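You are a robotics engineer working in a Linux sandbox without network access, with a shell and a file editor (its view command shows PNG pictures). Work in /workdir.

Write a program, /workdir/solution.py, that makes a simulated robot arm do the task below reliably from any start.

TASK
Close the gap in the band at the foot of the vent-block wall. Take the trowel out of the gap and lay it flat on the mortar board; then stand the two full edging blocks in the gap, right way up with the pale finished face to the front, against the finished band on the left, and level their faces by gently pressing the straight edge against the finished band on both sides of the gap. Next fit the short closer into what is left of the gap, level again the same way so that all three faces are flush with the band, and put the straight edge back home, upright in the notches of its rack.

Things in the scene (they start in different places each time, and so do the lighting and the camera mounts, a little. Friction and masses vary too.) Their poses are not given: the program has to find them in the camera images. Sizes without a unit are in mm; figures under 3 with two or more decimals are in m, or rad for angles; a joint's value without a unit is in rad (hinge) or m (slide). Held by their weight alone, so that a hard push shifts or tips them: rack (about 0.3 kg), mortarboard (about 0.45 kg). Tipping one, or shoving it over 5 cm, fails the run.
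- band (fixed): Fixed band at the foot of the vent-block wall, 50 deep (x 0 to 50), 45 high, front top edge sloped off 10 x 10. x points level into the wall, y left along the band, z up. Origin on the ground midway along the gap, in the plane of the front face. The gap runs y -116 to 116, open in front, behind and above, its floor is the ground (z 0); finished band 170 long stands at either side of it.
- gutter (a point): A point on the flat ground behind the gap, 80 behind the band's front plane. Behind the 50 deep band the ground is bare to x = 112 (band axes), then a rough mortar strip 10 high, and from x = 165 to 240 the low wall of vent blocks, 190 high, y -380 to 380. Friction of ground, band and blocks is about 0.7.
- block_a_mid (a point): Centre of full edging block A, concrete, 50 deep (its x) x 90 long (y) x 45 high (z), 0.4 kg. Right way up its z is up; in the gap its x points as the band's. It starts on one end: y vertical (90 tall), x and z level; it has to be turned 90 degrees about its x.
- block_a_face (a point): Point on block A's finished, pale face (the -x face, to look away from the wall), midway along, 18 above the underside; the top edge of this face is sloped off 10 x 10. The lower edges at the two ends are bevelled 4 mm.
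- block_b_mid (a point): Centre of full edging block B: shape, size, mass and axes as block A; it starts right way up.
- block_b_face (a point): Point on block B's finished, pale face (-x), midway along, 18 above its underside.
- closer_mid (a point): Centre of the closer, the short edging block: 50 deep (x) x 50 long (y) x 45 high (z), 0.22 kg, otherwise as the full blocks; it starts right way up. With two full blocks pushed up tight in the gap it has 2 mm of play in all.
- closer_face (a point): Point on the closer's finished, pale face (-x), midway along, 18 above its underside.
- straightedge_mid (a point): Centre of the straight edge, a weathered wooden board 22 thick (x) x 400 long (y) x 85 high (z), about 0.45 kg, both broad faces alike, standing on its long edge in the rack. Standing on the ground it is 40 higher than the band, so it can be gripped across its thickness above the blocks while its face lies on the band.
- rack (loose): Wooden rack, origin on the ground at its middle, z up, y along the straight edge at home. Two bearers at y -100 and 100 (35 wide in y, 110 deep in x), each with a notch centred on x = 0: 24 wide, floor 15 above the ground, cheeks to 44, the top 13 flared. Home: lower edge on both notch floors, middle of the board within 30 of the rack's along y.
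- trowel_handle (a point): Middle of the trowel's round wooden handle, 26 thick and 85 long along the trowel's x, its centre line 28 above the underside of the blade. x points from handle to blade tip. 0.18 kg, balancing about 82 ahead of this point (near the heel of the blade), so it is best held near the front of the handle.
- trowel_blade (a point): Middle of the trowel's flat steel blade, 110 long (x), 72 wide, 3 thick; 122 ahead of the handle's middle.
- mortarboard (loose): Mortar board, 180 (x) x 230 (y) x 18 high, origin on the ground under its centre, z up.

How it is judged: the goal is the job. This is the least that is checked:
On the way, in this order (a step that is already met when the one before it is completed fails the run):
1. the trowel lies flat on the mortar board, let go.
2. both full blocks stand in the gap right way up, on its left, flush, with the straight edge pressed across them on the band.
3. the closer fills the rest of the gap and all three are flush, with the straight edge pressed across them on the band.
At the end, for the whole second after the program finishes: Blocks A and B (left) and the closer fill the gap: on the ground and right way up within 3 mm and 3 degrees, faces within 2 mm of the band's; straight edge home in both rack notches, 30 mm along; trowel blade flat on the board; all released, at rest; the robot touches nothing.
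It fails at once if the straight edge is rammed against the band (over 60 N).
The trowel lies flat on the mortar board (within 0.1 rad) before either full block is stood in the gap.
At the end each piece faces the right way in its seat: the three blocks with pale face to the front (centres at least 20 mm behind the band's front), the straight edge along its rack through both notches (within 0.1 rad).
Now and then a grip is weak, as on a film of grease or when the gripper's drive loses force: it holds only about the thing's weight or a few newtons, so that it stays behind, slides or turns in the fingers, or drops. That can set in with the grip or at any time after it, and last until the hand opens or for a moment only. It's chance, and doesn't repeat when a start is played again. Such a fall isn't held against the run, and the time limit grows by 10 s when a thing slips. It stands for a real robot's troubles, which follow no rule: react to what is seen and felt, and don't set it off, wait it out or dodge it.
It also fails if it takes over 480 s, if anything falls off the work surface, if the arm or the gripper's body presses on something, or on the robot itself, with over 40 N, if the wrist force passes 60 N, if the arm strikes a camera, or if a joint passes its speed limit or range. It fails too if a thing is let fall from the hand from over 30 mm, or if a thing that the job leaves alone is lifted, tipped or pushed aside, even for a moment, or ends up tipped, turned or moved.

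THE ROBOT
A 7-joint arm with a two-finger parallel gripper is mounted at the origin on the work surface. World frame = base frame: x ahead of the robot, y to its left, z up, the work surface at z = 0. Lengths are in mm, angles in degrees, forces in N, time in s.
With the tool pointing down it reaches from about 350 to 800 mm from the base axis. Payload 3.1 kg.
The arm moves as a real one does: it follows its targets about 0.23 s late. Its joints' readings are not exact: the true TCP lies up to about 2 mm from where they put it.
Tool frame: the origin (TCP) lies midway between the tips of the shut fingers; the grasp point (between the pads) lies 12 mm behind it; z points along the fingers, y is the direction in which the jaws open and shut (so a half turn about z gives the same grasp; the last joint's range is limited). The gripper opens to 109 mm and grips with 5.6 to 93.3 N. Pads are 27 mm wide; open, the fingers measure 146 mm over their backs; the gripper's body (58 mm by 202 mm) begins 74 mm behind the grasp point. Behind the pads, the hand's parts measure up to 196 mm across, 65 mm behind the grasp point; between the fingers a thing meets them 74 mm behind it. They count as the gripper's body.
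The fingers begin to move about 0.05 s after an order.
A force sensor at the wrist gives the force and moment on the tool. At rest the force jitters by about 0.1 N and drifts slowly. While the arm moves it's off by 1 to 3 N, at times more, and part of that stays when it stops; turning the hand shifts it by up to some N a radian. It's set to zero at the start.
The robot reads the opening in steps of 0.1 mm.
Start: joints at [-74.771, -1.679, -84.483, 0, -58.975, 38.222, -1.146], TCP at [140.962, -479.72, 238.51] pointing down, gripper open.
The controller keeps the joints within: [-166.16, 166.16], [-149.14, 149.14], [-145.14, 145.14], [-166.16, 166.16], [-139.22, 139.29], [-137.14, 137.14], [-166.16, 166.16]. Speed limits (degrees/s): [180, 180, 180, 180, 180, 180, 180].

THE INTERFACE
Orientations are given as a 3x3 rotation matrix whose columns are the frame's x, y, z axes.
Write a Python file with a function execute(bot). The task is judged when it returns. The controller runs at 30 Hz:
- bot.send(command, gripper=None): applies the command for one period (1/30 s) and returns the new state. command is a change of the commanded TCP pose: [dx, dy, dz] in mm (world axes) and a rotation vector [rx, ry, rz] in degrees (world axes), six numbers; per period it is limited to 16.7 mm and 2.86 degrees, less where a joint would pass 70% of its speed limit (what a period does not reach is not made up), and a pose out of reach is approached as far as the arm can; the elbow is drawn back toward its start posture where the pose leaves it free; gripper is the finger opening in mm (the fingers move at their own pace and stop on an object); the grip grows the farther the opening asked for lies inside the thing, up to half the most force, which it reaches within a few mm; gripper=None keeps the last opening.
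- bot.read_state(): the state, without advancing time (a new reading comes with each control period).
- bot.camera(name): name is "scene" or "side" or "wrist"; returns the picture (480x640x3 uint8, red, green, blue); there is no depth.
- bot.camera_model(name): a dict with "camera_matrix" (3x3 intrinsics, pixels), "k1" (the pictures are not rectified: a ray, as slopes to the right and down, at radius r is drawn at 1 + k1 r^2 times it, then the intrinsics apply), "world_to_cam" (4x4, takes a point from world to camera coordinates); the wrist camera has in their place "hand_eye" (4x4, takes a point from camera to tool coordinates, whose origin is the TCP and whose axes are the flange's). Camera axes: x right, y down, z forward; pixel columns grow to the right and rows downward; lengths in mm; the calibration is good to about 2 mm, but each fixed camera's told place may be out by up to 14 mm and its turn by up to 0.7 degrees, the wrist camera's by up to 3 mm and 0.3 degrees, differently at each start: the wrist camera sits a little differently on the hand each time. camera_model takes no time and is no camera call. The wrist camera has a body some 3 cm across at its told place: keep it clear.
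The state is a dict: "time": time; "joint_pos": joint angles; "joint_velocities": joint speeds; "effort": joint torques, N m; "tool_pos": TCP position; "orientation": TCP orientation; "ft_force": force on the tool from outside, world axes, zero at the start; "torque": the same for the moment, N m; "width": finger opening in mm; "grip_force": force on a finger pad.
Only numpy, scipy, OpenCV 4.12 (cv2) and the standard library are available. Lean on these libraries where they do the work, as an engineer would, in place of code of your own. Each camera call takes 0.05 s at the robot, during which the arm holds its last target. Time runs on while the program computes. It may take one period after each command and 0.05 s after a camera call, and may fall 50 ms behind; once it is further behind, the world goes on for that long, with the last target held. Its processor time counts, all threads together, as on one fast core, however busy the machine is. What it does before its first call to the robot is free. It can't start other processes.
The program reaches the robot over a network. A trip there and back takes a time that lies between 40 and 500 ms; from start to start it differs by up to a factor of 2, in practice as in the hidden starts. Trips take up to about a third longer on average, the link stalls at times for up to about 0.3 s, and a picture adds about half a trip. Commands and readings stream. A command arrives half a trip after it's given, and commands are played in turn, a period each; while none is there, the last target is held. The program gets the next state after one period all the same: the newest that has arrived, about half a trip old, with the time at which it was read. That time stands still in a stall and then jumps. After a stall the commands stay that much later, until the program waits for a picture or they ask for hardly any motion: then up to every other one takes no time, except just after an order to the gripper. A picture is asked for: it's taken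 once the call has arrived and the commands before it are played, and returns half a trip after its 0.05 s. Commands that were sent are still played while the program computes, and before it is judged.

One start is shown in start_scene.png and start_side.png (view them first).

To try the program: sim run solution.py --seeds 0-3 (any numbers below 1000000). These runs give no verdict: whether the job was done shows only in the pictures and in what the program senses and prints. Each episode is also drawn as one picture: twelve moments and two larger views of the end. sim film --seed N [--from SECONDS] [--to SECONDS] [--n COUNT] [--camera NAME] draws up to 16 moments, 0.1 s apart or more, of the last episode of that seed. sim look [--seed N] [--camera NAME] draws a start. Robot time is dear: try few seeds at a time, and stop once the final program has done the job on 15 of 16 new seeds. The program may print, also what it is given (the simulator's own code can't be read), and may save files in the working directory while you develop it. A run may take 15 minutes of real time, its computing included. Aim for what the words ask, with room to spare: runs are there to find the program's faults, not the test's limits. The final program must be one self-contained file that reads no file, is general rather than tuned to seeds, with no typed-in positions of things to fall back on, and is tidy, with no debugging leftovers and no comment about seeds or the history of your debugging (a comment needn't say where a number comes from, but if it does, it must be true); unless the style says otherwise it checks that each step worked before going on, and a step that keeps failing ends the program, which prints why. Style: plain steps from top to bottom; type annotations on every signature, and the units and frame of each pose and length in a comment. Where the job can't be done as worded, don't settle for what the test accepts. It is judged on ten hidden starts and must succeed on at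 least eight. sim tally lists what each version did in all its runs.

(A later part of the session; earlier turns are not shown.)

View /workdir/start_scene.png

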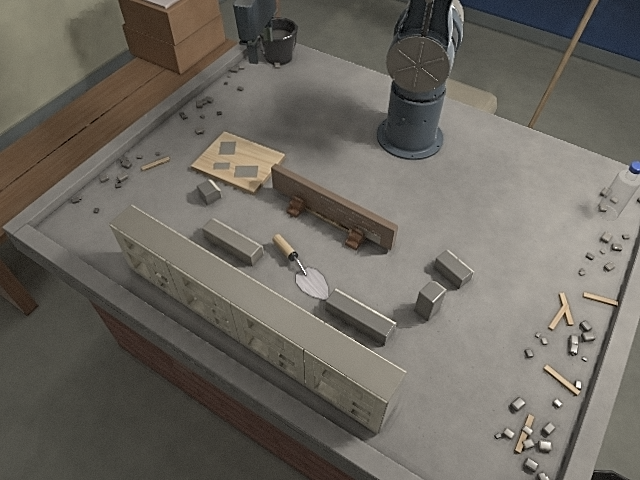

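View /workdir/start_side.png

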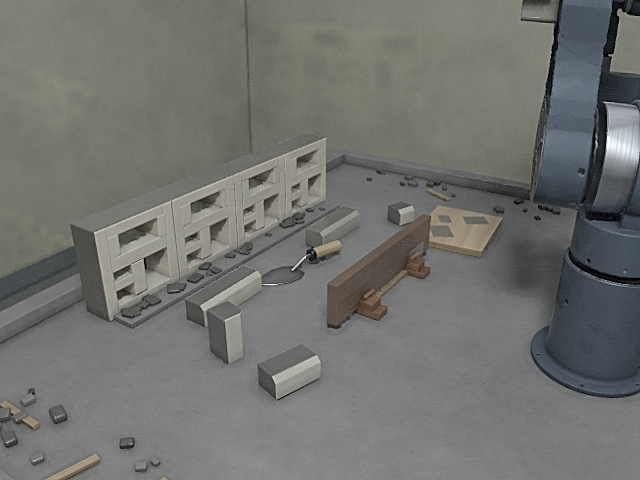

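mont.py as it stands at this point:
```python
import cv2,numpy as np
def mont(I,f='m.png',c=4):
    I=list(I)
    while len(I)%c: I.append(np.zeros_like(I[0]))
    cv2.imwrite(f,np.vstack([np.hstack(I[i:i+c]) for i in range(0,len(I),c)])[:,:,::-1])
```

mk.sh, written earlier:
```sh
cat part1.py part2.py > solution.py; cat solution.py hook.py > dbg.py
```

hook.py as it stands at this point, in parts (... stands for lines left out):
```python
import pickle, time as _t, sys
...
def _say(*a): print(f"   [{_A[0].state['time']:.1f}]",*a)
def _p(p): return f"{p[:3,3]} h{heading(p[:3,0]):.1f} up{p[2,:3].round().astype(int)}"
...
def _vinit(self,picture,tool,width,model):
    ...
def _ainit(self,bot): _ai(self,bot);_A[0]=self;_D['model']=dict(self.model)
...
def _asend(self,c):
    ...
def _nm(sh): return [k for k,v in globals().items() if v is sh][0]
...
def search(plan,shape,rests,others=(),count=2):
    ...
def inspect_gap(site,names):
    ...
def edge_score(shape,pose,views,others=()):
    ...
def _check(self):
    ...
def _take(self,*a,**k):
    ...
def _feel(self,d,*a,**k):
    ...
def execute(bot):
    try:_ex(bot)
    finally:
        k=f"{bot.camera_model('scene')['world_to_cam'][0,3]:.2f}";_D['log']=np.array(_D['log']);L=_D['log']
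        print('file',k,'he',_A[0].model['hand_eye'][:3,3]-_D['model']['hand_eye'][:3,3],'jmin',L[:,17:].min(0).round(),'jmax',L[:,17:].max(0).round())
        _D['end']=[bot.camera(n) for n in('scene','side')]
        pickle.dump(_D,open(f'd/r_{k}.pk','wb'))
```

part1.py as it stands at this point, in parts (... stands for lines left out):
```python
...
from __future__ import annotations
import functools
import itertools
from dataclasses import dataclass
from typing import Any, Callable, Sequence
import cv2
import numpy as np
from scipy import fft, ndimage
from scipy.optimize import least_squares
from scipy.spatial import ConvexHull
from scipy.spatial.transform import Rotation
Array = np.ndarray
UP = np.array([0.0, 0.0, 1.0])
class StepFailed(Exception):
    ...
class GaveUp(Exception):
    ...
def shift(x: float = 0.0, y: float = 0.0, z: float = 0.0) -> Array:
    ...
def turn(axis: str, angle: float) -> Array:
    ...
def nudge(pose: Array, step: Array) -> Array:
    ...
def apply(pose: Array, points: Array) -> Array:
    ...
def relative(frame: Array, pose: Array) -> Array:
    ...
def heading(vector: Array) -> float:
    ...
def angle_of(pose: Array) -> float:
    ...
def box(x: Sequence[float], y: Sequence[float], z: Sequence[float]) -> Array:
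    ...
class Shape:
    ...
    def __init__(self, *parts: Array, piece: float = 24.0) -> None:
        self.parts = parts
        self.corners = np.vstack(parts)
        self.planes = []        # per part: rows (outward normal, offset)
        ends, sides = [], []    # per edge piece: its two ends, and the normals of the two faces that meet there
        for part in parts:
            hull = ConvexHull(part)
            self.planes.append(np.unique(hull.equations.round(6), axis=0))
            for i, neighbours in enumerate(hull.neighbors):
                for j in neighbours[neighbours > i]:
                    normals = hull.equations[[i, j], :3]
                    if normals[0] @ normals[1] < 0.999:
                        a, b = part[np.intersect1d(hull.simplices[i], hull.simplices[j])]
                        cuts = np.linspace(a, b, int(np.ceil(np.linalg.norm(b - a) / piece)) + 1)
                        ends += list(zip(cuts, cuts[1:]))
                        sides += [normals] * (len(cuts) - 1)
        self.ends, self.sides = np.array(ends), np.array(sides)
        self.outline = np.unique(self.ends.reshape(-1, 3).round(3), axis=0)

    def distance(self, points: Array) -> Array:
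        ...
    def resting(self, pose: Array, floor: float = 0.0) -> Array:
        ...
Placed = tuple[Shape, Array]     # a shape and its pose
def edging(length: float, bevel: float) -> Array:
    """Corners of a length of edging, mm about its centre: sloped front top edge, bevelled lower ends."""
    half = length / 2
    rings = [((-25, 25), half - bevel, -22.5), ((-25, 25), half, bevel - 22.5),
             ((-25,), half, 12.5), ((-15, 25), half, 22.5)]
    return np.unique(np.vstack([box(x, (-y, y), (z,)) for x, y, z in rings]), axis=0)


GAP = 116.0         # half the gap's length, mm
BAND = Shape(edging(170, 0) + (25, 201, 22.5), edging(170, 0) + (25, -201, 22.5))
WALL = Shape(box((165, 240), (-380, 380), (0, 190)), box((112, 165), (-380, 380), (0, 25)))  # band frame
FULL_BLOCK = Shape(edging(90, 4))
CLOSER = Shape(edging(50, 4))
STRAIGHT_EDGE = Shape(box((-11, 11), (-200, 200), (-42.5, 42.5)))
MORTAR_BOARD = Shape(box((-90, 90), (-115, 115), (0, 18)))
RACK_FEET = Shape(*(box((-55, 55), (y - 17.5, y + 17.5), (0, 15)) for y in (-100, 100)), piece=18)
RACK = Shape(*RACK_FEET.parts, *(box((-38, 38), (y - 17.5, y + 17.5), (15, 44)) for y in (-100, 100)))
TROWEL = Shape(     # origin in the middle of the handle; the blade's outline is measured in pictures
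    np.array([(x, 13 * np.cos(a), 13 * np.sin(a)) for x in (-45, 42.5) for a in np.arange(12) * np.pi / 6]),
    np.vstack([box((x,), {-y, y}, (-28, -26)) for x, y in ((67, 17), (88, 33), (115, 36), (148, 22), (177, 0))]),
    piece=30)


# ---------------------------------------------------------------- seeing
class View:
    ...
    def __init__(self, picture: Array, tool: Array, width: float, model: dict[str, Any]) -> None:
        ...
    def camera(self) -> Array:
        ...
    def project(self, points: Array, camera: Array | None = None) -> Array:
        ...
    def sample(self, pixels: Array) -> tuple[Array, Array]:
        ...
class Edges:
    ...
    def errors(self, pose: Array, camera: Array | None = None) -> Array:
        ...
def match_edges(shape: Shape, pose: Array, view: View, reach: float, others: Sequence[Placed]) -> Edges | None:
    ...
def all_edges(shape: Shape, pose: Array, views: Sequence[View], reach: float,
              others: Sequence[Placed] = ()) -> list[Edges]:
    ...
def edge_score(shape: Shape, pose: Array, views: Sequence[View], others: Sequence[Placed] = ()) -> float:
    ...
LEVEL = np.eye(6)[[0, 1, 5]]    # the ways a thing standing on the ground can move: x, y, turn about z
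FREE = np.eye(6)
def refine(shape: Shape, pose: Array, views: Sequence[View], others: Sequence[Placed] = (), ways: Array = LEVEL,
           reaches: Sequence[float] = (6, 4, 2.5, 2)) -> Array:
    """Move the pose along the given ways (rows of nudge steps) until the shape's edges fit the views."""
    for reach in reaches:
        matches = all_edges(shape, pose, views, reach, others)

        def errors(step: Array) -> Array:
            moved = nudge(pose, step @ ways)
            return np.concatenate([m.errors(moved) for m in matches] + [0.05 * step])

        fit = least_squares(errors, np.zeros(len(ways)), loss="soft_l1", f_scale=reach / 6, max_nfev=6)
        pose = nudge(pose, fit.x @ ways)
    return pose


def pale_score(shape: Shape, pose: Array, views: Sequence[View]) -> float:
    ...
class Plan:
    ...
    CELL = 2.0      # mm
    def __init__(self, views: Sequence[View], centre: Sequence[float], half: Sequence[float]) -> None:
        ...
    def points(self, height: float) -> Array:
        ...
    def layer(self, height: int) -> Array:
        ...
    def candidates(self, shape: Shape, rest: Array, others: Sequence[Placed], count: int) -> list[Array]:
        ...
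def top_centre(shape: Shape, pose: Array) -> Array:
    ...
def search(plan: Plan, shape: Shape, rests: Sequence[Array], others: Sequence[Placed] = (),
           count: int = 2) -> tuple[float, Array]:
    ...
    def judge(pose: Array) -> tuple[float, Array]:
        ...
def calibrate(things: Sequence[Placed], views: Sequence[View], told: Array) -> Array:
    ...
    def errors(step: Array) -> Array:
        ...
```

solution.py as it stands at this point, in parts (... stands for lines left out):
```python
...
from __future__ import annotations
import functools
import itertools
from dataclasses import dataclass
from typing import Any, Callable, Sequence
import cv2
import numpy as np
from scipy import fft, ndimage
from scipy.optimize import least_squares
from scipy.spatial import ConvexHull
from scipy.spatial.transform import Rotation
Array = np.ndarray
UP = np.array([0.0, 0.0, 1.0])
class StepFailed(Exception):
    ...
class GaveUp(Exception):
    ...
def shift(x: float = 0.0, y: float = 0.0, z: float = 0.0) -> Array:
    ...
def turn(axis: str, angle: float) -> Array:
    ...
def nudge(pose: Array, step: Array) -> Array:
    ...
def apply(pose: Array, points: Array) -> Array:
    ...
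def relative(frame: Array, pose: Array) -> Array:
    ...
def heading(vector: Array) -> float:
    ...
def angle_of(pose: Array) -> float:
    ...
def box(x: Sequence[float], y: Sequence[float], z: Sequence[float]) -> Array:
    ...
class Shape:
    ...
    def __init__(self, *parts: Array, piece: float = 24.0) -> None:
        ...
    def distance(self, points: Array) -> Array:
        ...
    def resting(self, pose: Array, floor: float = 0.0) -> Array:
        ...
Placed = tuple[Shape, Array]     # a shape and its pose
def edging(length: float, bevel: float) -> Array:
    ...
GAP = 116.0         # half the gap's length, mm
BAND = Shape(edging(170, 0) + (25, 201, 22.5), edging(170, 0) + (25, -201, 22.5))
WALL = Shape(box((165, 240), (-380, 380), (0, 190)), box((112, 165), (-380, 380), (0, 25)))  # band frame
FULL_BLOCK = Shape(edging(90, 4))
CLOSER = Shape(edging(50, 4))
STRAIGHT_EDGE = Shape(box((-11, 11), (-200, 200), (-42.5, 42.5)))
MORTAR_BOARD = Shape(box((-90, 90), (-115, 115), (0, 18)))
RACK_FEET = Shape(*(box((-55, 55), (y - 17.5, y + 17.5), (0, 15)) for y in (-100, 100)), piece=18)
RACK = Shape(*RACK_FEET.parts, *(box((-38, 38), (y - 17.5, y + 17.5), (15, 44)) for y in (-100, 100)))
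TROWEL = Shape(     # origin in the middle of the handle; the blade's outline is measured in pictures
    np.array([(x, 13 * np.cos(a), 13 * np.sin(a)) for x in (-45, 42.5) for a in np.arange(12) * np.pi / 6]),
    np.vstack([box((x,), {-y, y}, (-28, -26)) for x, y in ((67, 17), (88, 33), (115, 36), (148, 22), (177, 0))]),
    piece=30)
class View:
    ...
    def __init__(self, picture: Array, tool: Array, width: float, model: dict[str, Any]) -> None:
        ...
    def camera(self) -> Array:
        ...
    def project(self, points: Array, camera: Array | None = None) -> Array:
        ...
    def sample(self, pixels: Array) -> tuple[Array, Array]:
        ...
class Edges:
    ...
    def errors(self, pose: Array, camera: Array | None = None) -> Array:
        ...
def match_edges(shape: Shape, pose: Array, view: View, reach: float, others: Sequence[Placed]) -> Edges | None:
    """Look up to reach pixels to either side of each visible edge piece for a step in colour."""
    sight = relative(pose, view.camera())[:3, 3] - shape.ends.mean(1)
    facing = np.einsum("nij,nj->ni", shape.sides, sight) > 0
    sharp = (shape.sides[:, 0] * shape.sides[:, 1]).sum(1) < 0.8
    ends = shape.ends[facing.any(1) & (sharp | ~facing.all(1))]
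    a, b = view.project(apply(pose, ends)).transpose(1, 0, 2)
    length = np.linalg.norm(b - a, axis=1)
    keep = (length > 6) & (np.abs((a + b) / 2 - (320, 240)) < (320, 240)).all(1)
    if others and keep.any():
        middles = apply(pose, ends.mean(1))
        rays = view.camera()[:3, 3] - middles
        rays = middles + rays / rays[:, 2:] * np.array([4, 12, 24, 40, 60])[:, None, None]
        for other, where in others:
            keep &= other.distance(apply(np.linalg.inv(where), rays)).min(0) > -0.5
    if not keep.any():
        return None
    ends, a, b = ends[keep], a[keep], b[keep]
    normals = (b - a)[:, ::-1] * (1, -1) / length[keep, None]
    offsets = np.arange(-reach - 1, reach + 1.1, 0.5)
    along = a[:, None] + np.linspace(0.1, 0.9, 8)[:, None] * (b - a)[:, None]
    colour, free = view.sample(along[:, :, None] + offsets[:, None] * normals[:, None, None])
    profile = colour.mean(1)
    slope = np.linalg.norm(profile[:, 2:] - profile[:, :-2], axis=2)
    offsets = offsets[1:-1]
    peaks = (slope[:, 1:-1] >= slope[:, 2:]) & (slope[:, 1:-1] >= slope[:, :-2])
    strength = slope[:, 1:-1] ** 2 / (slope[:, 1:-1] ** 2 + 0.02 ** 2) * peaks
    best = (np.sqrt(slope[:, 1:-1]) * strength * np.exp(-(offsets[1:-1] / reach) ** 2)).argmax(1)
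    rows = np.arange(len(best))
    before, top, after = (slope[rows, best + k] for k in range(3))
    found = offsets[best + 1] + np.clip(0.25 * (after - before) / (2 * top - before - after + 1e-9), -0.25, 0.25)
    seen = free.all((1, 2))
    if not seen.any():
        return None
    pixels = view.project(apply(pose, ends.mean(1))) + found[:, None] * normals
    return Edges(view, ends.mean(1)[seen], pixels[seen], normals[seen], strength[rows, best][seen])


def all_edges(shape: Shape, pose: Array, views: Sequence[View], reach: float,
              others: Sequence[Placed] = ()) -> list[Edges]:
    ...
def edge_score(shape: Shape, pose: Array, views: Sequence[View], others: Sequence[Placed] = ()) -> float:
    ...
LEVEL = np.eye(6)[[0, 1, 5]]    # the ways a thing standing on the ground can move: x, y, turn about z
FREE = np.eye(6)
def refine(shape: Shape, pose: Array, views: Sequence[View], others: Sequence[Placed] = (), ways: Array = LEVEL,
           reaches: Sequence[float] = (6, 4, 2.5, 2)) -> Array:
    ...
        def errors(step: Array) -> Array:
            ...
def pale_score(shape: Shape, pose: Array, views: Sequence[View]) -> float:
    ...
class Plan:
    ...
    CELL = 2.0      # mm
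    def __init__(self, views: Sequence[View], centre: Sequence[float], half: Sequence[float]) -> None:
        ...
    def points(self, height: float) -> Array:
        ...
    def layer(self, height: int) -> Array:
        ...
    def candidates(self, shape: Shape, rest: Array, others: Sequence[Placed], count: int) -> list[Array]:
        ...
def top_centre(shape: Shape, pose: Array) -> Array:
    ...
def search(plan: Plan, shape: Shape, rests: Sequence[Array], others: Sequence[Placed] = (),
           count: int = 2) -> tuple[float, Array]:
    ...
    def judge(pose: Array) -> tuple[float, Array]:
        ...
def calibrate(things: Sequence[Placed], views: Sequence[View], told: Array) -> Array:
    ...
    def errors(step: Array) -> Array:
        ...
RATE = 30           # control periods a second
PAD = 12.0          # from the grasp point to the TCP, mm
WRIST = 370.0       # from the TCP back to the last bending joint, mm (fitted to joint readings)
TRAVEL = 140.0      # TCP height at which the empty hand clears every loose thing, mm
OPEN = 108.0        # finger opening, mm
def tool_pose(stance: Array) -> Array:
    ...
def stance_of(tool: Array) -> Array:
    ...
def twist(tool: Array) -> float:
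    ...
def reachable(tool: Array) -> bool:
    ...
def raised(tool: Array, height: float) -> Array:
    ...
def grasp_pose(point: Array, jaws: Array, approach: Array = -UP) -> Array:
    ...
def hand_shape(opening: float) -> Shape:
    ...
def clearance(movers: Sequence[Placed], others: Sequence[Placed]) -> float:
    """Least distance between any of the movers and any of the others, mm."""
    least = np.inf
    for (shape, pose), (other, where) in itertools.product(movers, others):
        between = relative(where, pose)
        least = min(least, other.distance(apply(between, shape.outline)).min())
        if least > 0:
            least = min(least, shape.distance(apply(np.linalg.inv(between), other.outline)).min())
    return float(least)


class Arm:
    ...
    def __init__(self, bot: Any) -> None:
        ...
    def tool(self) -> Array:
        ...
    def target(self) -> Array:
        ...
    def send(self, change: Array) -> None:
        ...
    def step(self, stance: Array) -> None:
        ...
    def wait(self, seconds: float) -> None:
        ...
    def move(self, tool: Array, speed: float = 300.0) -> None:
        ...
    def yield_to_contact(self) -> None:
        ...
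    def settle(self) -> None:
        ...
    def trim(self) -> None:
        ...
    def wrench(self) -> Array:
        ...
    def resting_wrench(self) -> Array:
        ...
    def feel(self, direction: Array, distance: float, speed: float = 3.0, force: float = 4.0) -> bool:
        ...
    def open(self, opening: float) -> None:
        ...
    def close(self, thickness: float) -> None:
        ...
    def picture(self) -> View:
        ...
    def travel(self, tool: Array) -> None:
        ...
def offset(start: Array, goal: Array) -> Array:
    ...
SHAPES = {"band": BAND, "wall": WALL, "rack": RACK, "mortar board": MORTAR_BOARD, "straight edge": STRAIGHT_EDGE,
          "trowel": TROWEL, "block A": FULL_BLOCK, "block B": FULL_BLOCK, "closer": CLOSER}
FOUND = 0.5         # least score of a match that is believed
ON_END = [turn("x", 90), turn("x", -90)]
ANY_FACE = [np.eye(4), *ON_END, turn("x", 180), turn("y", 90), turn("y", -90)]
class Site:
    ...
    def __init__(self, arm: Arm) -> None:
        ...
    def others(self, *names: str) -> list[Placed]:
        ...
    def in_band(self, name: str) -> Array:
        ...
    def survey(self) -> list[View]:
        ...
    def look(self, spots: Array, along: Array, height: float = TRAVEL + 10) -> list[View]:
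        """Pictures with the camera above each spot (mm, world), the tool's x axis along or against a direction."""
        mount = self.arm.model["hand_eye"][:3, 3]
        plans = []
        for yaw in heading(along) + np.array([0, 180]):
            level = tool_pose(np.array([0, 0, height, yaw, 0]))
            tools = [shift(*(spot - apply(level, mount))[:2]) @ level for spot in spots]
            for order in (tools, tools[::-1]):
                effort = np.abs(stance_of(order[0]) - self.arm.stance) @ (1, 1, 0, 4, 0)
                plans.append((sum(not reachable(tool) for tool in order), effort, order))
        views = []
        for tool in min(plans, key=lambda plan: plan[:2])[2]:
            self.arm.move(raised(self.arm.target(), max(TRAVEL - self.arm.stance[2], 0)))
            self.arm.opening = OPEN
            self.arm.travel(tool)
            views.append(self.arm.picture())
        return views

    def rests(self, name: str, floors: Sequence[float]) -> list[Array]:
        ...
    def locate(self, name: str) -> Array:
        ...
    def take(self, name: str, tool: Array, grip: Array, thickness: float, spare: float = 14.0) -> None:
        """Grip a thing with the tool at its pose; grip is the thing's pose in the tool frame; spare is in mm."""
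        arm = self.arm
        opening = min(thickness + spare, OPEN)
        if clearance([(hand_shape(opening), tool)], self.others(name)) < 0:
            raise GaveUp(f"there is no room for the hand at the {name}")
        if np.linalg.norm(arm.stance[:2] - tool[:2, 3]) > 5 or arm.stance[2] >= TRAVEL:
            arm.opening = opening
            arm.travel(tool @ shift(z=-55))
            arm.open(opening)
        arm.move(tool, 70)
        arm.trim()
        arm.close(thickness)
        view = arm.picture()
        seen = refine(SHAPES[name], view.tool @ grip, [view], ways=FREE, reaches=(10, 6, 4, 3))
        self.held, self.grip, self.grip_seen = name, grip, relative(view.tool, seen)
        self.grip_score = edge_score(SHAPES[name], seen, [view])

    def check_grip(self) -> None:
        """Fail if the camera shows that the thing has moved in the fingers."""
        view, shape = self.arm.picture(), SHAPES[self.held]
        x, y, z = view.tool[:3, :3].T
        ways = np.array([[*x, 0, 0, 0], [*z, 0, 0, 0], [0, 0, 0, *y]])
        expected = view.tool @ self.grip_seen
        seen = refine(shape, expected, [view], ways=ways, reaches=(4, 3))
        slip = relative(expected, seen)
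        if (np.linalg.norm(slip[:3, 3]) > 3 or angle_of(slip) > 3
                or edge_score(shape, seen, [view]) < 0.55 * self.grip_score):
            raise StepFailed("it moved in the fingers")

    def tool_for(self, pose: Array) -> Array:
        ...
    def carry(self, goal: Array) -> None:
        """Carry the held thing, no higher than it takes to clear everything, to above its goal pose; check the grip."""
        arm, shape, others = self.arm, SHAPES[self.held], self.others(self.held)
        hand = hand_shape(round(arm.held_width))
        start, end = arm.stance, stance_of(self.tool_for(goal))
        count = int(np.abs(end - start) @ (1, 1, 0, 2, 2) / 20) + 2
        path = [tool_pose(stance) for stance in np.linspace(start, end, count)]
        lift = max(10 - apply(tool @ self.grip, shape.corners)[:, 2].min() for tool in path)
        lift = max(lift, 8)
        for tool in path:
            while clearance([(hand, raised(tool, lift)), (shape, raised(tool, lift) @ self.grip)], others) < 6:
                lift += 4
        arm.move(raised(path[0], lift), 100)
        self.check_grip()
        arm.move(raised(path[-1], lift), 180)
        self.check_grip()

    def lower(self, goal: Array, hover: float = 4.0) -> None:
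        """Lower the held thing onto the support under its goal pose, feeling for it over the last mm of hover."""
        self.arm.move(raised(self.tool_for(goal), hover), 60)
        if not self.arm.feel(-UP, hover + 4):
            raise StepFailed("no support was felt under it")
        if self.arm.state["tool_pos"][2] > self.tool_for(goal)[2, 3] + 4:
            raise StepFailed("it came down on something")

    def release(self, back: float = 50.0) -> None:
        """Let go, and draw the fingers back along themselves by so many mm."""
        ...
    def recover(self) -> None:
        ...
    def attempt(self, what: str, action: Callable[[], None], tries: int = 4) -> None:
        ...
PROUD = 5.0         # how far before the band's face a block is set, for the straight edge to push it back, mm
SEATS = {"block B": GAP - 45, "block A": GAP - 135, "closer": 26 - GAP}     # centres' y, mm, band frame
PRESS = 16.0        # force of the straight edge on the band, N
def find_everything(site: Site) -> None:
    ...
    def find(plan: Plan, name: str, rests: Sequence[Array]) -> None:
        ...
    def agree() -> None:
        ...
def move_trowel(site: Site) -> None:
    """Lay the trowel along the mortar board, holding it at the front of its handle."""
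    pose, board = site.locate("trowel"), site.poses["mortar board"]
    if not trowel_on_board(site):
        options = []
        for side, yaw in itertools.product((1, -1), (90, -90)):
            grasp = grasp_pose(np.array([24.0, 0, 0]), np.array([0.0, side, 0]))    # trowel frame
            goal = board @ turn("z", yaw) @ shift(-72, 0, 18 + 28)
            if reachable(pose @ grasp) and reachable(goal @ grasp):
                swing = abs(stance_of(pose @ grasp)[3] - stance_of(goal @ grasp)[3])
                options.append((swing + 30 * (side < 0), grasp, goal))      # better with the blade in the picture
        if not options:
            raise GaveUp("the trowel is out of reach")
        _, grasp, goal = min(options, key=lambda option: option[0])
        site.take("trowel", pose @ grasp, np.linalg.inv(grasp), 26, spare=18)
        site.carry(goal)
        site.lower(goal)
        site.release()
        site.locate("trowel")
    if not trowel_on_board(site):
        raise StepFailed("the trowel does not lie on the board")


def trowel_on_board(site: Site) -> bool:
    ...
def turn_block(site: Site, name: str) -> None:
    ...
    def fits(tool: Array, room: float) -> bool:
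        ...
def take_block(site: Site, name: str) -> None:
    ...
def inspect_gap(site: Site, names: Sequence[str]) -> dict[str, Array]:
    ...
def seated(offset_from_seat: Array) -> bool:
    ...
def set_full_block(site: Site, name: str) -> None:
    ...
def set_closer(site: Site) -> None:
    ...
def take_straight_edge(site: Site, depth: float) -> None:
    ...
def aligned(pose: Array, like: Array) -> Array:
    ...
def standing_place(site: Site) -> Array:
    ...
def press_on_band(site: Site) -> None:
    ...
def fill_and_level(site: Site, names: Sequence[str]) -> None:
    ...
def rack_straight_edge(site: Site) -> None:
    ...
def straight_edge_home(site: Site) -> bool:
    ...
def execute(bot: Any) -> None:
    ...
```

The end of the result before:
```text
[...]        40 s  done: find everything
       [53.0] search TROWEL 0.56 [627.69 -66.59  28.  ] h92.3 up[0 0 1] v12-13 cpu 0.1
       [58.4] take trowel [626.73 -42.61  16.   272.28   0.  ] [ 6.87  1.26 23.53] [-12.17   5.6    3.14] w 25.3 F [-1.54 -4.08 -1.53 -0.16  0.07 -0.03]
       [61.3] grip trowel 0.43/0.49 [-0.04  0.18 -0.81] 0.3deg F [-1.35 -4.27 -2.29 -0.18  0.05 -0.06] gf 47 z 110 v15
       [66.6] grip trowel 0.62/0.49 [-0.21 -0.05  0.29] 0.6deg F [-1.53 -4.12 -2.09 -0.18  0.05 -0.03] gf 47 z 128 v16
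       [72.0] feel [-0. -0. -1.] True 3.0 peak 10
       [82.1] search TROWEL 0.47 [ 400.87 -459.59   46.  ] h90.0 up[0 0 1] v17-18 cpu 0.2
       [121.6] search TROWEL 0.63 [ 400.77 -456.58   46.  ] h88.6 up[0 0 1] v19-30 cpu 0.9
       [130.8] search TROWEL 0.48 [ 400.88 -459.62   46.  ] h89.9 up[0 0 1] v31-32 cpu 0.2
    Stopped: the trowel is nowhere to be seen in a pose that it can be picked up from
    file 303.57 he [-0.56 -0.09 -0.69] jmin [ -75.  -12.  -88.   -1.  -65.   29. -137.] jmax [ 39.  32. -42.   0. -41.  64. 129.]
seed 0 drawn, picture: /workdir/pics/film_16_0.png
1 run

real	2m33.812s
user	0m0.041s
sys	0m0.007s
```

```bash
cd /workdir; cat > rv.py <<'E'
import sys,pickle,solution as S;from solution import *;from mont import *
cv2.setNumThreads(1)
np.set_printoptions(precision=2,suppress=True,linewidth=170)
def load(k):
    D=pickle.load(open(f'd/r_{k}.pk','rb'));V=[]
    for i,(im,T,w,he,t) in enumerate(D['views']):
        m=dict(D['model']);m['hand_eye']=he if i>11 else D['views'][min(12,len(D['views'])-1)][3]
        v=View(im,T,w,m);v.im=im;v.t=t;v.id=i;V.append(v)
    return D,V
def draw(v,things,k=1):
    im=cv2.resize(v.im,None,fx=k,fy=k,interpolation=cv2.INTER_CUBIC)
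    for sh,p in things:
        sight = relative(p, v.camera())[:3, 3] - sh.ends.mean(1)
        f=np.einsum("nij,nj->ni", sh.sides, sight) > 0;sharp = (sh.sides[:, 0] * sh.sides[:, 1]).sum(1) < 0.8
        e=sh.ends[f.any(1)&(sharp|~f.all(1))]
        for a,b in (v.project(apply(p,e))+.5)*k-.5:
            a,b=a+.2*(b-a),b+.2*(a-b)
            if abs(a).max()<3000 and abs(b).max()<3000: cv2.line(im,tuple((a*16).astype(int)),tuple((b*16).astype(int)),(255,0,0),1,cv2.LINE_AA,4)
    cv2.putText(im,f'v{v.id} {v.t:.0f}s',(5,470),0,.7,(255,255,0),2)
    return im
if __name__=='__main__':
    D,V=load(sys.argv[1]);I=[]
    for i in map(int,sys.argv[2:]):
        th=[]
        for e in D['ev']:
            if e[0]=='gap':
                if i in e[2]: th+=[(SHAPES[n],p) for n,p in e[1].items() if n in('band','block A','block B','closer')]
            elif i in e[3]: th.append((getattr(S,e[1]),e[2]))
        I.append(draw(V[i],th))
    mont(I,c=3)
E
python3 rv.py 303.57 12 13 14 15 16 17 18 31 32
```

View /workdir/m.png

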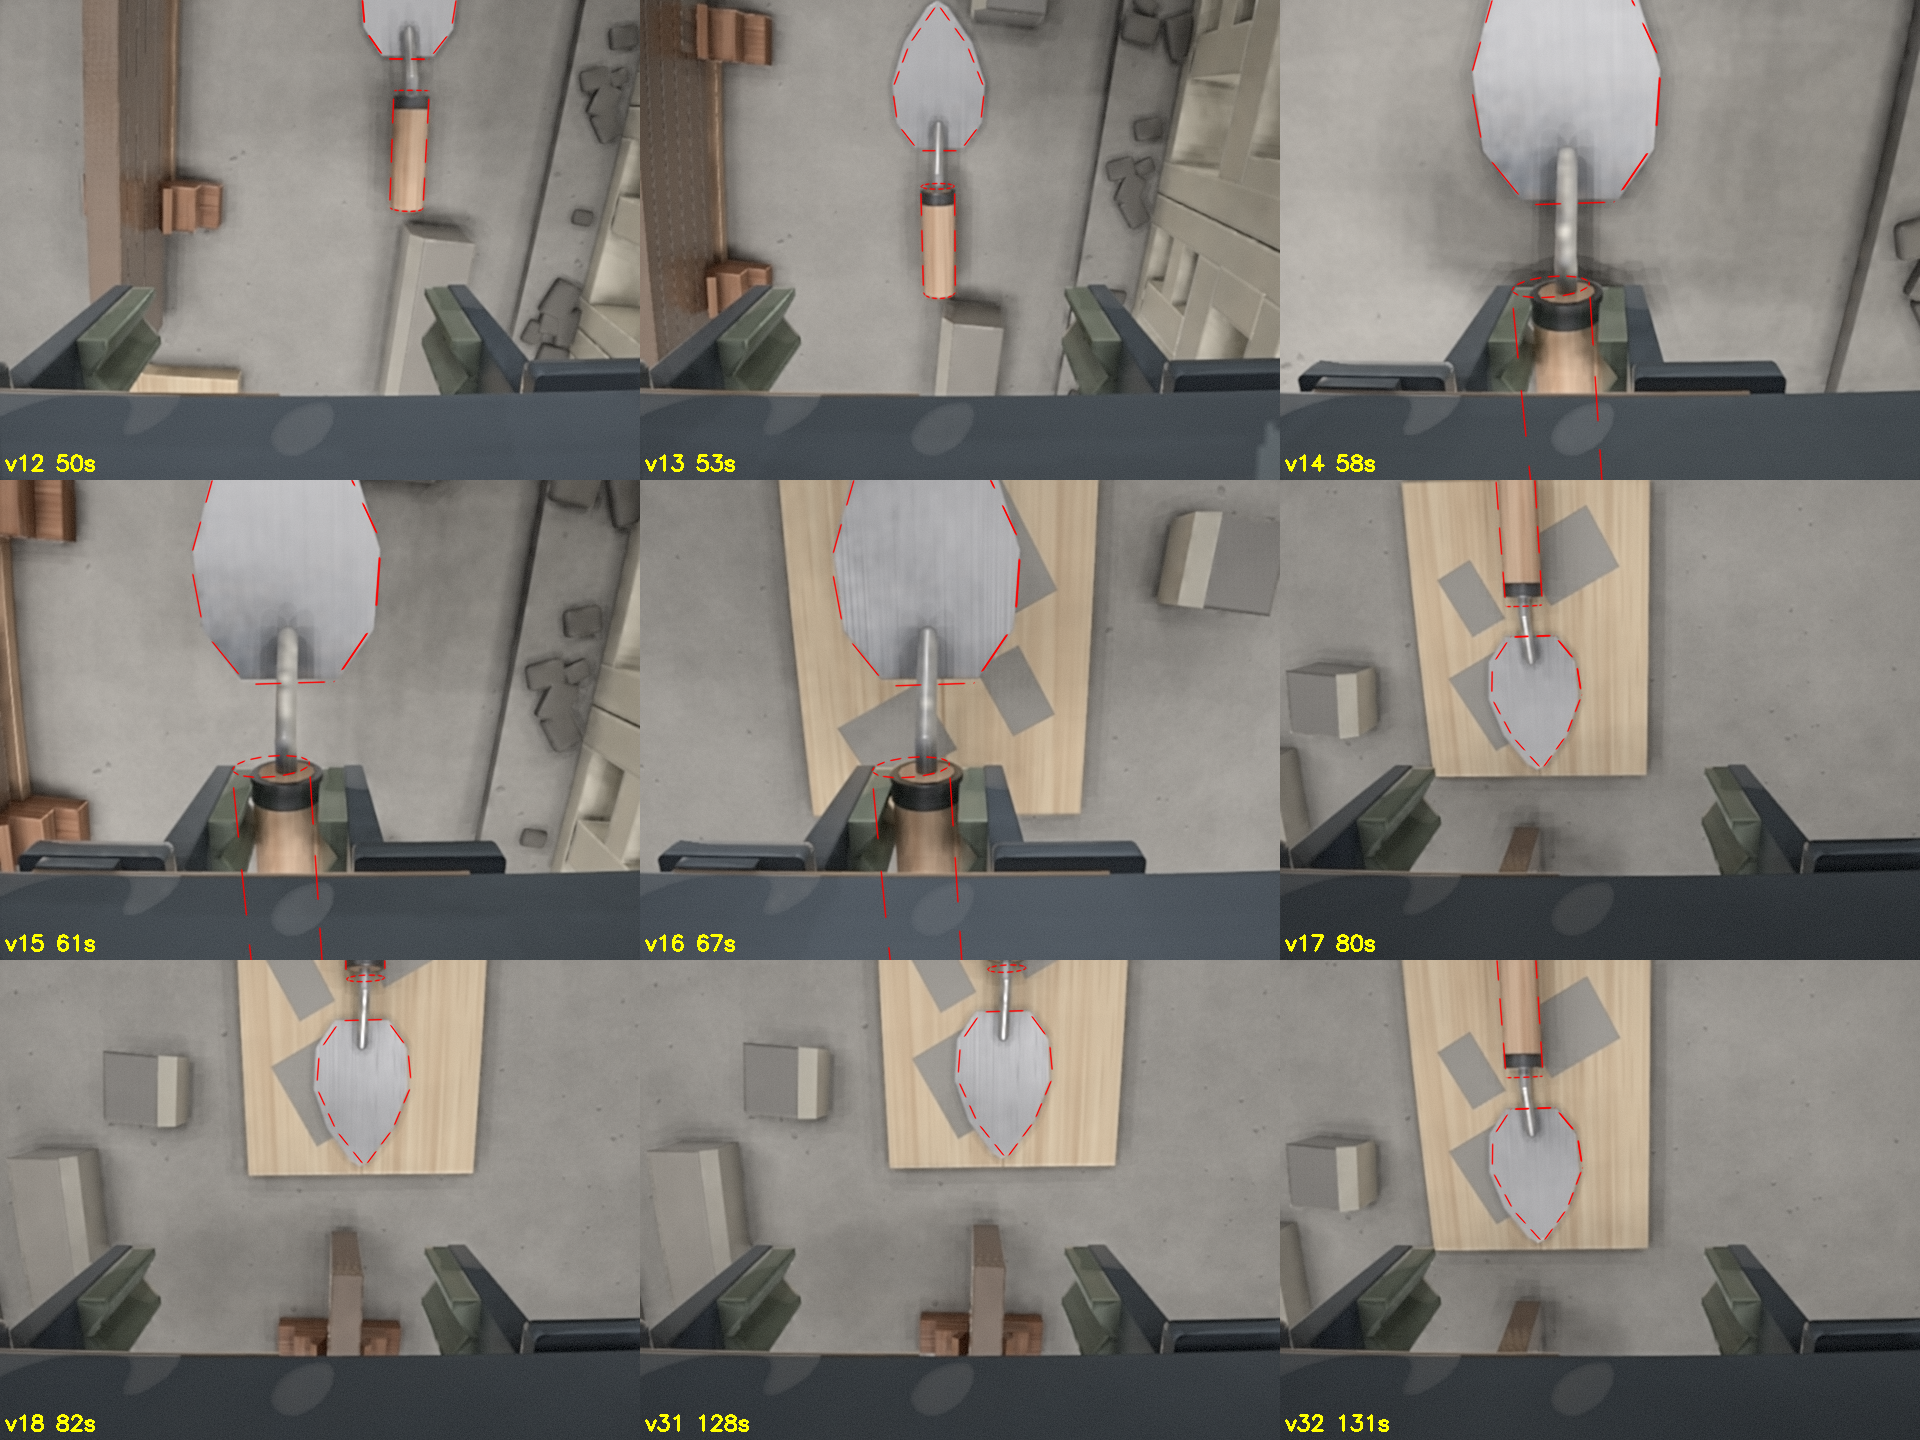

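```bash
cd /workdir; cat > t2.py <<'E'
from rv import *
D,V=load('303.57');I=[]
P={e[3][-1]:e[2] for e in D['ev'] if e[0]=='search'}
for i,p in((13,P[13]),(14,P[13]),(18,P[18])):
  for z in(-26,0):
    X,Y=np.meshgrid(np.arange(-60,190,.25),np.arange(-45,45,.25))
    im=cv2.remap(V[i].im,V[i].project(apply(p,np.dstack([X,Y,0*X+z]))).astype('f4'),None,cv2.INTER_CUBIC)
    for x in range(-60,190,10): im[::4,(x+60)*4]=(255,0,0); cv2.putText(im,str(x),((x+60)*4,12),0,.4,(0,0,255))
    for y in range(-40,45,10): im[(y+45)*4,::4]=(255,0,0)
    I.append(im)
mont(I,c=2)
E
python3 t2.py
```

View /workdir/m.png

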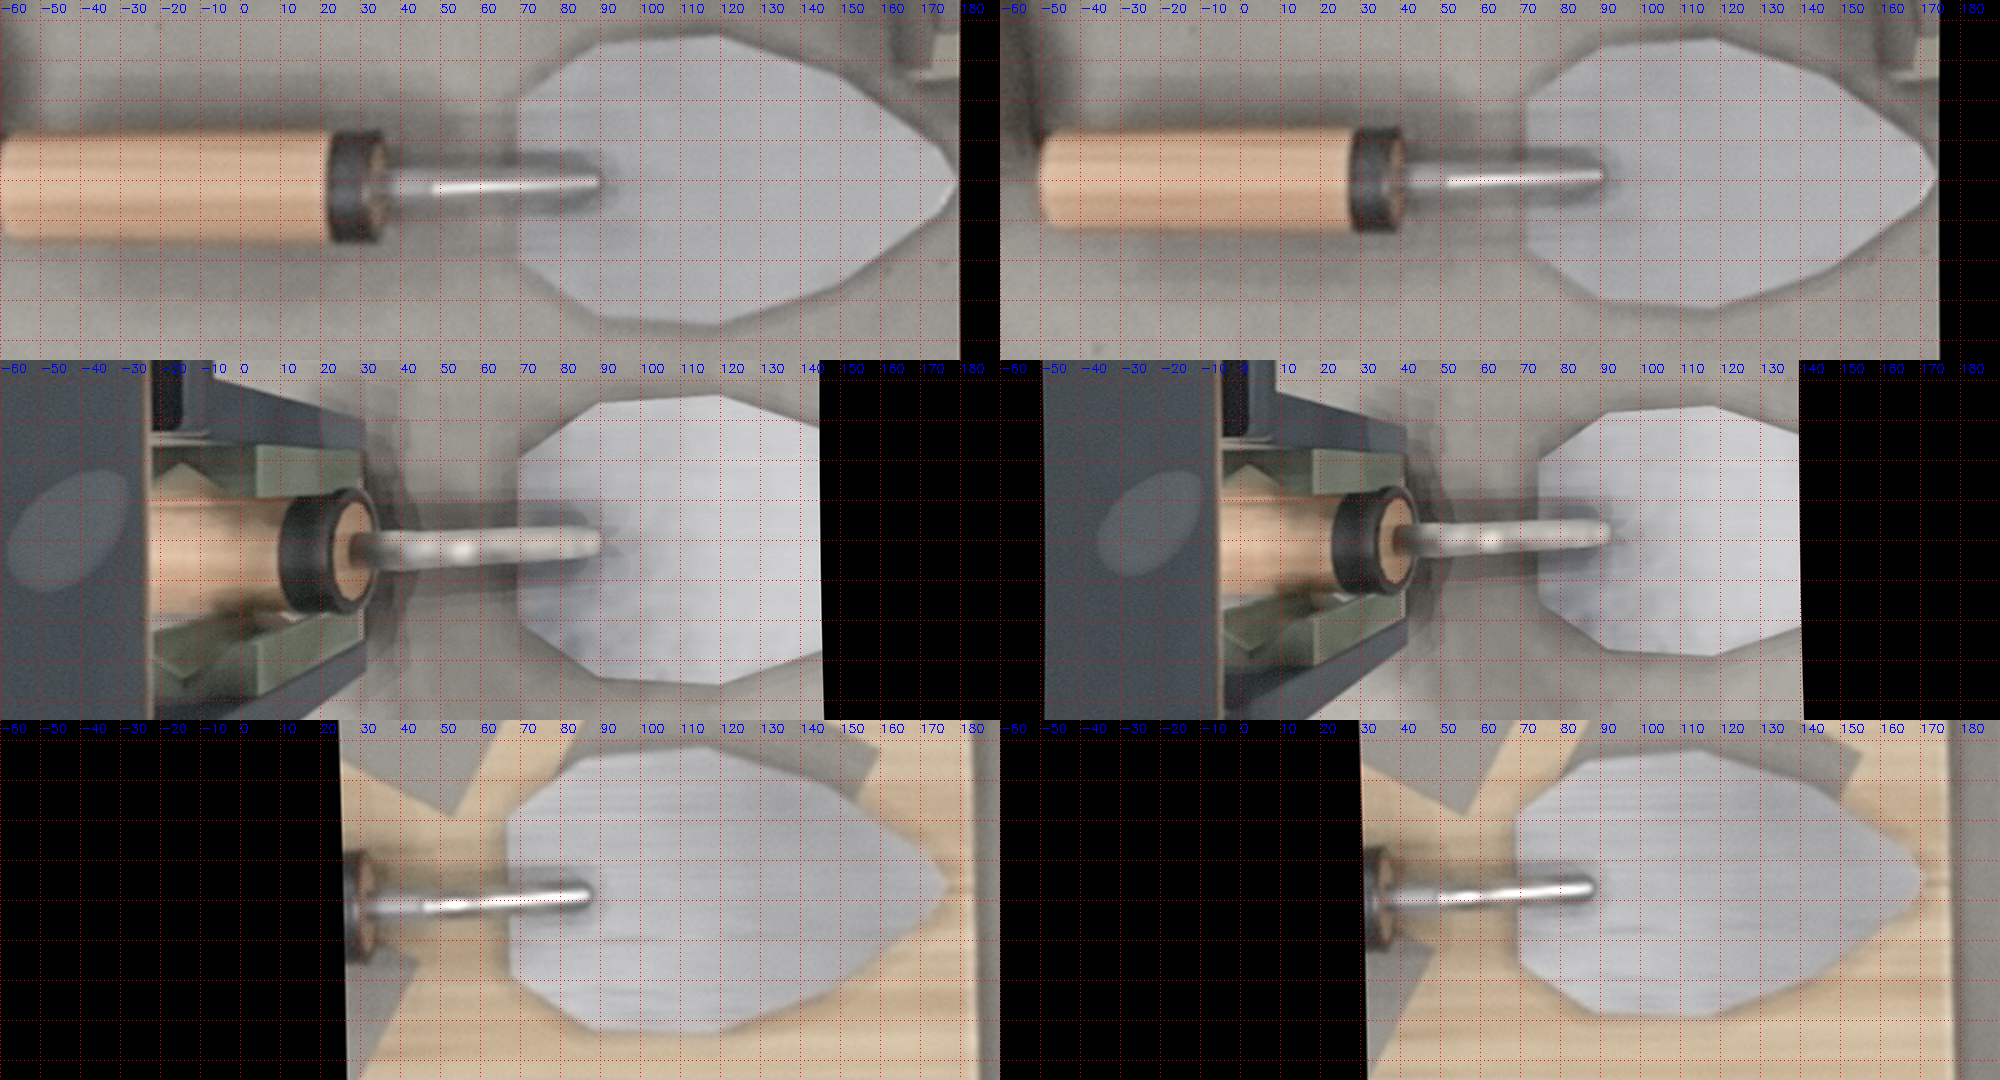

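```bash
cd /workdir; python3 - <<'E'
s=open('part1.py').read()
s=s.replace("for x in (-45, 42.5)","for x in (-45, 38)")
s=s.replace('''np.vstack([box((x,), {-y, y}, (-28, -26)) for x, y in ((67, 17), (88, 33), (115, 36), (148, 22), (177, 0))]),''','''np.vstack([box((x,), (-y, y), (-28, -26))
               for x, y in ((67, 20), (87, 34), (117, 36), (147, 26), (172, 8), (177, 1))]),''')
s=s.replace("reaches: Sequence[float] = (6, 4, 2.5, 2)) -> Array:","reaches: Sequence[float] = (6, 4, 2.5, 2), damping: float = 0.05) -> Array:").replace("[0.05 * step]","[damping * step]")
s=s.replace("        self.outline = np","        self.radius = np.linalg.norm(self.corners, axis=1).max()\n        self.outline = np")
open('part1.py','w').write(s)
s=open('part2.py').read()
s=s.replace("ways=FREE, reaches=(10, 6, 4, 3))","ways=FREE, reaches=(8, 5, 3), damping=0.7)").replace("ways=ways, reaches=(4, 3))","ways=ways, reaches=(4, 3, 3), damping=0.3)")
s=s.replace("np.array([24.0, 0, 0])","np.array([22.0, 0, 0])")
s=s.replace('''mount = self.arm.model["hand_eye"][:3, 3]''','''mount = self.arm.model["hand_eye"][:3, 3] + (35, 0, 0)      # mm, tool frame: the camera looks a little ahead''')
s=s.replace('''        between = relative(where, pose)
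        least = min(least, other.distance(apply(between, shape.outline)).min())
        if least > 0:
''','''        between = relative(where, pose)
        gap = other.distance(apply(between, shape.outline)).min()
        least = min(least, gap)
        if least > 0 and gap < 50:
''')
a=s.index("        start, end = arm.stance, stance_of(self.tool_for(goal))");b=s.index("    def lower")
s=s[:a]+'''        start, end = arm.stance, stance_of(self.tool_for(goal))
        routes = [[start, end]]
        if np.linalg.norm((end - start)[:2]) > 150:
            aside = np.r_[np.cross(UP, (end - start)[:3]) / np.linalg.norm((end - start)[:2]), 0, 0]
            routes += [[start, (start + end) / 2 + swerve * aside, end] for swerve in (50, -50, 100, -100)]
        best, least = routes[0], 250.0
        for route in routes:
            path = [tool_pose(stance) for a, b in zip(route, route[1:])
                    for stance in np.linspace(a, b, int(np.abs(b - a) @ (1, 1, 0, 2, 2) / 20) + 2)]
            lift = max(8, *(10 - apply(tool @ self.grip, shape.corners)[:, 2].min() for tool in path))
            for tool in path:
                while lift < least and clearance(
                        [(hand, raised(tool, lift)), (shape, raised(tool, lift) @ self.grip)], others) < 6:
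                    lift += 4
            if lift < least - 10 and all(map(reachable, path[1:-1])) or route is routes[0]:
                best, least = route, lift
        arm.move(raised(tool_pose(start), least), 100)
        self.check_grip()
        for stance in best[1:]:
            arm.move(raised(tool_pose(stance), least), 180)
        self.check_grip()

'''+s[b:]
s=s.replace("Carry the held thing, no higher than it takes to clear everything, to above its goal pose; check the grip.","Carry the held thing to above its goal pose by the lowest clear route, checking the grip at both ends.")
open('part2.py','w').write(s)
s=open('part1.py').read().replace("        self.radius = np.linalg.norm(self.corners, axis=1).max()\n","");open('part1.py','w').write(s)
E
sh mk.sh; time sim run dbg.py --seeds 0
```

```text
seed 0: stopped at 441.64 s: the program stopped with an error, or used up its computing time (441.64 s, 9.53 s of it while the program computed)
  peaks (forces smoothed over 0.04 s; joint_speed as a share of its limit): {'wrist_N': 14.23, 'joint_speed': 0.4}
  printed:
    Traceback (most recent call last):
      File "/workdir/dbg.py", line 1129, in execute
        pickle.dump(_D,open(f'd/r_{k}.pk','wb'))
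        ~~~~~~~~~~~^^^^^^^^^^^^^^^^^^^^^^^^^^^^^
    OSError: [Errno 27] File too large
       [40.5] search STRAIGHT_EDGE 0.70 [430.71 -29.88  57.5 ] h176.4 up[0 0 1] v0-11 cpu 1.3
       [40.5] search MORTAR_BOARD 0.79 [ 403.17 -389.95    0.  ] h179.2 up[0 0 1] v0-11 cpu 0.8
       [40.5] search BAND 0.75 [638.95 -14.28   0.  ] h-3.5 up[0 0 1] v0-11 cpu 1.4
       [40.5] search TROWEL 0.87 [627.56 -64.85  28.  ] h92.0 up[0 0 1] v0-11 cpu 0.7
       [40.5] search FULL_BLOCK 0.85 [422.31 334.76  22.5 ] h33.1 up[0 0 1] v0-11 cpu 0.4
       [40.5] search FULL_BLOCK 0.85 [566.17 319.12  45.  ] h8.1 up[0 1 0] v0-11 cpu 1.1
       [40.5] search CLOSER 0.97 [ 564.62 -348.67   22.5 ] h-7.5 up[0 0 1] v0-11 cpu 0.4
       40 s  done: find everything
       [53.4] search TROWEL 0.81 [627.64 -64.66  28.  ] h92.2 up[0 0 1] v12-13 cpu 0.2
       [59.0] take trowel [626.79 -42.68  16.   272.22   0.  ] [0.73 0.35 1.9 ] [-0.36  0.25 -0.14] w 25.3 F [-1.41 -4.1  -1.55 -0.14  0.07 -0.04]
       [61.2] grip trowel 0.79/0.72 [ 0.64 -0.01  2.48] 1.2deg F [-1.42 -4.35 -2.14 -0.19  0.06 -0.04] gf 47 z 46 v15
       [66.8] grip trowel 0.79/0.72 [ 0.2  -0.    0.12] 0.4deg F [-1.4  -4.15 -2.11 -0.19  0.06 -0.04] gf 47 z 64 v16
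       [71.2] feel [-0. -0. -1.] True 4.7 peak 10
       [77.7] search TROWEL 0.87 [ 399.79 -462.92   46.  ] h88.5 up[0 0 1] v17-18 cpu 0.2
       78 s  done: lay the trowel on the mortar board
       [85.7] search FULL_BLOCK 0.86 [422.12 334.52  22.5 ] h33.0 up[0 0 1] v19-20 cpu 0.4
       [90.6] take block B [422.12 334.52  11.5  303.01   0.  ] [-0.83  0.15  2.83] [-2.    0.69 -1.43] w 49.8 F [-1.31 -5.09  3.1  -0.27  0.28 -0.05]
       [92.8] grip block B 0.58/0.58 [-0. -0. -0.] 0.0deg F [-0.03 -4.33 -4.41 -0.1   0.   -0.04] gf 47 z 30 v21
       93 s  set the block B: it moved in the fingers
       [98.4] feel [-0. -0. -1.] False 17.5 peak 0
       [104.8] search FULL_BLOCK 0.89 [422.46 334.53  22.5 ] h32.9 up[0 0 1] v23-24 cpu 0.5
       [111.2] take block B [422.46 334.53  11.5  302.94   0.  ] [-1.97 -0.11  1.9 ] [ 0.35  0.33 -3.53] w 49.8 F [ 0.06 -4.06  0.83  0.01 -0.12 -0.04]
       [113.0] grip block B 0.54/0.55 [-0.01  0.26 -1.39] 1.2deg F [-0.1  -4.42 -4.35 -0.11  0.01 -0.04] gf 47 z 30 v26
       [117.5] grip block B 0.58/0.55 [-0.    0.23 -1.81] 1.1deg F [-1.76 -4.07 -4.21 -0.1   0.08 -0.05] gf 47 z 30 v27
       [123.8] feel [0.06 1.   0.  ] True 4.3 peak 8
       [127.0] feel [-0. -0. -1.] True 4.1 peak 11
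      128 s  done: set the block B
       [136.7] gap [639.   -14.62   0.  ] h-3.4 up[0 0 1] {'block B': array([-5.01, -0.07,  0.24])}
       [142.9] search FULL_BLOCK 0.66 [565.78 319.16  45.  ] h8.6 up[0 1 0] v31-32 cpu 0.5
       [150.4] take block A [565.26 322.61  41.51 278.62 -45.  ] [-0.15 -0.3   1.73] [ 1.59 -0.17 -0.34] w 50.0 F [-1.93 -3.   -3.45 -1.42 -0.08  0.12]
       [152.5] grip block A 0.02/0.58 [ 0.01 -1.57  0.38] 0.4deg F [-0.6  -3.05 -3.55 -1.42 -0.4  -0.11] gf 20 z 61 v34
      152 s  set the block A: it moved in the fingers
       [166.0] feel [-0. -0. -1.] False 49.3 peak 4
       [174.8] search FULL_BLOCK 0.62 [567.1  317.45  45.  ] h8.3 up[0 1 0] v35-36 cpu 0.5
       [181.2] take block A [566.6  320.9   41.51 278.34 -45.  ] [-1.07 -3.22 -0.36] [-1.71 -2.49  0.53] w 49.8 F [-2.63 -3.52 -0.52 -1.03  0.07  0.24]
       [183.1] grip block A 0.35/0.35 [ 0.02 -0.17  0.6 ] 1.6deg F [-1.48 -3.35 -6.32 -1.93 -0.23  0.01] gf 47 z 61 v38
       [187.2] grip block A 0.68/0.35 [0.05 0.03 1.11] 1.0deg F [-0.23 -3.68 -3.13  1.41  1.14 -0.11] gf 47 z 39 v39
       [192.0] feel [-0. -0. -1.] True 5.8 peak 13
       [200.0] search FULL_BLOCK 0.80 [569.08 315.45  22.5 ] h38.2 up[0 0 1] v40-41 cpu 0.4
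       [205.7] take block A [569.08 315.45  11.5  308.19   0.  ] [-2.3  -0.19  1.66] [-0.03 -0.15 -3.78] w 49.8 F [ 0.49 -4.55 -0.28 -0.1  -0.18 -0.04]
       [207.9] grip block A 0.58/0.67 [-0.01  0.05 -1.53] 0.8deg F [ 0.05 -4.36 -4.77 -0.1  -0.01 -0.05] gf 47 z 30 v43
       [212.8] grip block A 0.60/0.67 [-0.01  0.04 -2.28] 1.4deg F [-1.87 -3.77 -4.53 -0.07  0.07 -0.04] gf 47 z 30 v44
       [219.3] feel [0.06 1.   0.  ] True 4.8 peak 9
       [222.4] feel [-0. -0. -1.] True 4.1 peak 15
      224 s  done: set the block A
       [232.2] gap [639.07 -14.67   0.  ] h-3.4 up[0 0 1] {'block A': array([-4.53, -0.12, -0.07])}
       [238.0] search STRAIGHT_EDGE 0.69 [431.29 -27.02  57.5 ] h176.4 up[0 0 1] v48-49 cpu 0.5
       [243.6] take straight edge [431.29 -27.02  38.   266.41   0.  ] [-0.52 -0.   -0.5 ] [-0.23 -0.84  0.42] w 21.8 F [-2.76 -3.84  2.56 -0.07  0.27  0.01]
       [245.9] grip straight edge 0.67/0.67 [-0.03 -0.54 -1.74] 1.2deg F [-1.62 -4.13 -4.56 -0.09  0.07 -0.04] gf 47 z 80 v51
       [248.7] grip straight edge 0.67/0.67 [-0.   -0.77  0.33] 0.9deg F [-1.78 -3.98 -4.3  -0.08  0.07 -0.06] gf 47 z 65 v52
       [253.4] feel [-0. -0. -1.] True 4.1 peak 19
       [257.7] take straight edge [553.67  -9.66  51.87 266.54   0.01] [-0.4  -0.   -0.57] [ 0.94 -0.6   0.07] w 21.8 F [-1.61 -3.66 -0.82  0.01  0.05  0.05]
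       [261.1] grip straight edge 0.73/0.75 [0.01 0.01 0.98] 0.8deg F [-1.78 -3.8  -4.4  -0.08  0.07 -0.03] gf 47 z 55 v54
       [285.9] feel [-0. -0. -1.] True 3.7 peak 13
       [295.2] gap [638.95 -14.67   0.  ] h-3.4 up[0 0 1] {'block B': array([-0.03, -0.14,  0.27]), 'block A': array([ 0.27, -0.26, -0.18])}
      295 s  done: set and level the full blocks
       [300.7] search CLOSER 0.92 [ 564.55 -348.65   22.5 ] h-8.0 up[0 0 1] v58-59 cpu 0.5
       [307.2] take closer [ 564.55 -348.65   11.5   262.      0.  ] [0.01 0.03 0.47] [2.38 0.32 0.21] w 49.8 F [-2.25 -4.06 -0.45 -0.17  0.12 -0.04]
       [309.7] grip closer 0.54/0.57 [-0.02 -0.25  2.53] 0.3deg F [-2.01 -3.99 -2.49 -0.09  0.08 -0.05] gf 47 z 66 v61
       [313.4] grip closer 0.43/0.57 [-0.01 -0.34  1.48] 0.1deg F [-1.57 -4.09 -2.48 -0.11  0.07 -0.04] gf 47 z 66 v62
       [326.8] feel [-0. -0. -1.] True 5.2 peak 14
      328 s  done: set the closer
       [336.4] gap [638.81 -14.8    0.  ] h-3.5 up[0 0 1] {'closer': array([-4.53,  0.04,  0.37])}
       [341.5] search STRAIGHT_EDGE 0.70 [554.1  -10.46  42.5 ] h176.1 up[0 0 1] v66-67 cpu 0.5
       [347.0] take straight edge [554.1  -10.46  52.   266.14   0.  ] [-0.3  -0.   -0.57] [ 0.3  -0.51  0.08] w 21.8 F [-2.51 -3.92  1.61 -0.06  0.2  -0.04]
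       [350.4] grip straight edge 0.65/0.74 [0.   0.06 0.39] 0.4deg F [-1.7  -3.92 -4.31 -0.11  0.06 -0.06] gf 47 z 55 v69
       [376.0] feel [-0. -0. -1.] True 4.3 peak 17
       [385.0] gap [638.87 -14.75   0.  ] h-3.4 up[0 0 1] {'block B': array([-0.01, -0.05,  0.18]), 'block A': array([ 0.33, -0.35, -0.34]), 'closer': array([0.44, 0.01, 0.22])}
      385 s  done: fit the closer and level all three
       [397.1] search STRAIGHT_EDGE 0.67 [553.31  -9.63  42.5 ] h-3.6 up[0 0 1] v75-76 cpu 0.5
       [402.9] take straight edge [553.31  -9.63  23.   266.41   0.  ] [ 0.32  0.01 -0.42] [-0.59  0.33  0.08] w 21.8 F [-2.01 -4.13  1.89 -0.09  0.12  0.03]
       [405.1] grip straight edge 0.67/0.64 [-0.    0.07  0.08] 0.1deg F [-1.6  -4.07 -4.42 -0.09  0.07 -0.04] gf 47 z 65 v78
       [408.0] grip straight edge 0.68/0.64 [ 0.01  0.12 -1.53] 1.7deg F [-1.61 -4.07 -4.21 -0.09  0.06 -0.04] gf 47 z 80 v79
       [421.5] feel [-0. -0. -1.] True 33.3 peak 17
       [428.9] search STRAIGHT_EDGE 0.71 [432.92   9.88  57.5 ] h175.9 up[0 0 1] v80-81 cpu 0.5
      429 s  put the straight edge home: the straight edge does not stand in both notches
       [440.1] search STRAIGHT_EDGE 0.69 [431.22 -17.43  57.5 ] h175.9 up[0 0 1] v84-85 cpu 0.6
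      440 s  done: put the straight edge home
    file 303.57 he [-0.56 -0.09 -0.69] jmin [ -75.  -22. -111.  -43.  -68.   19. -146.] jmax [ 60.  46. -42.  46. -40.  64. 129.]
seed 0 drawn, picture: /workdir/pics/film_17_0.png
1 run

real	7m53.465s
user	0m0.045s
sys	0m0.000s
```

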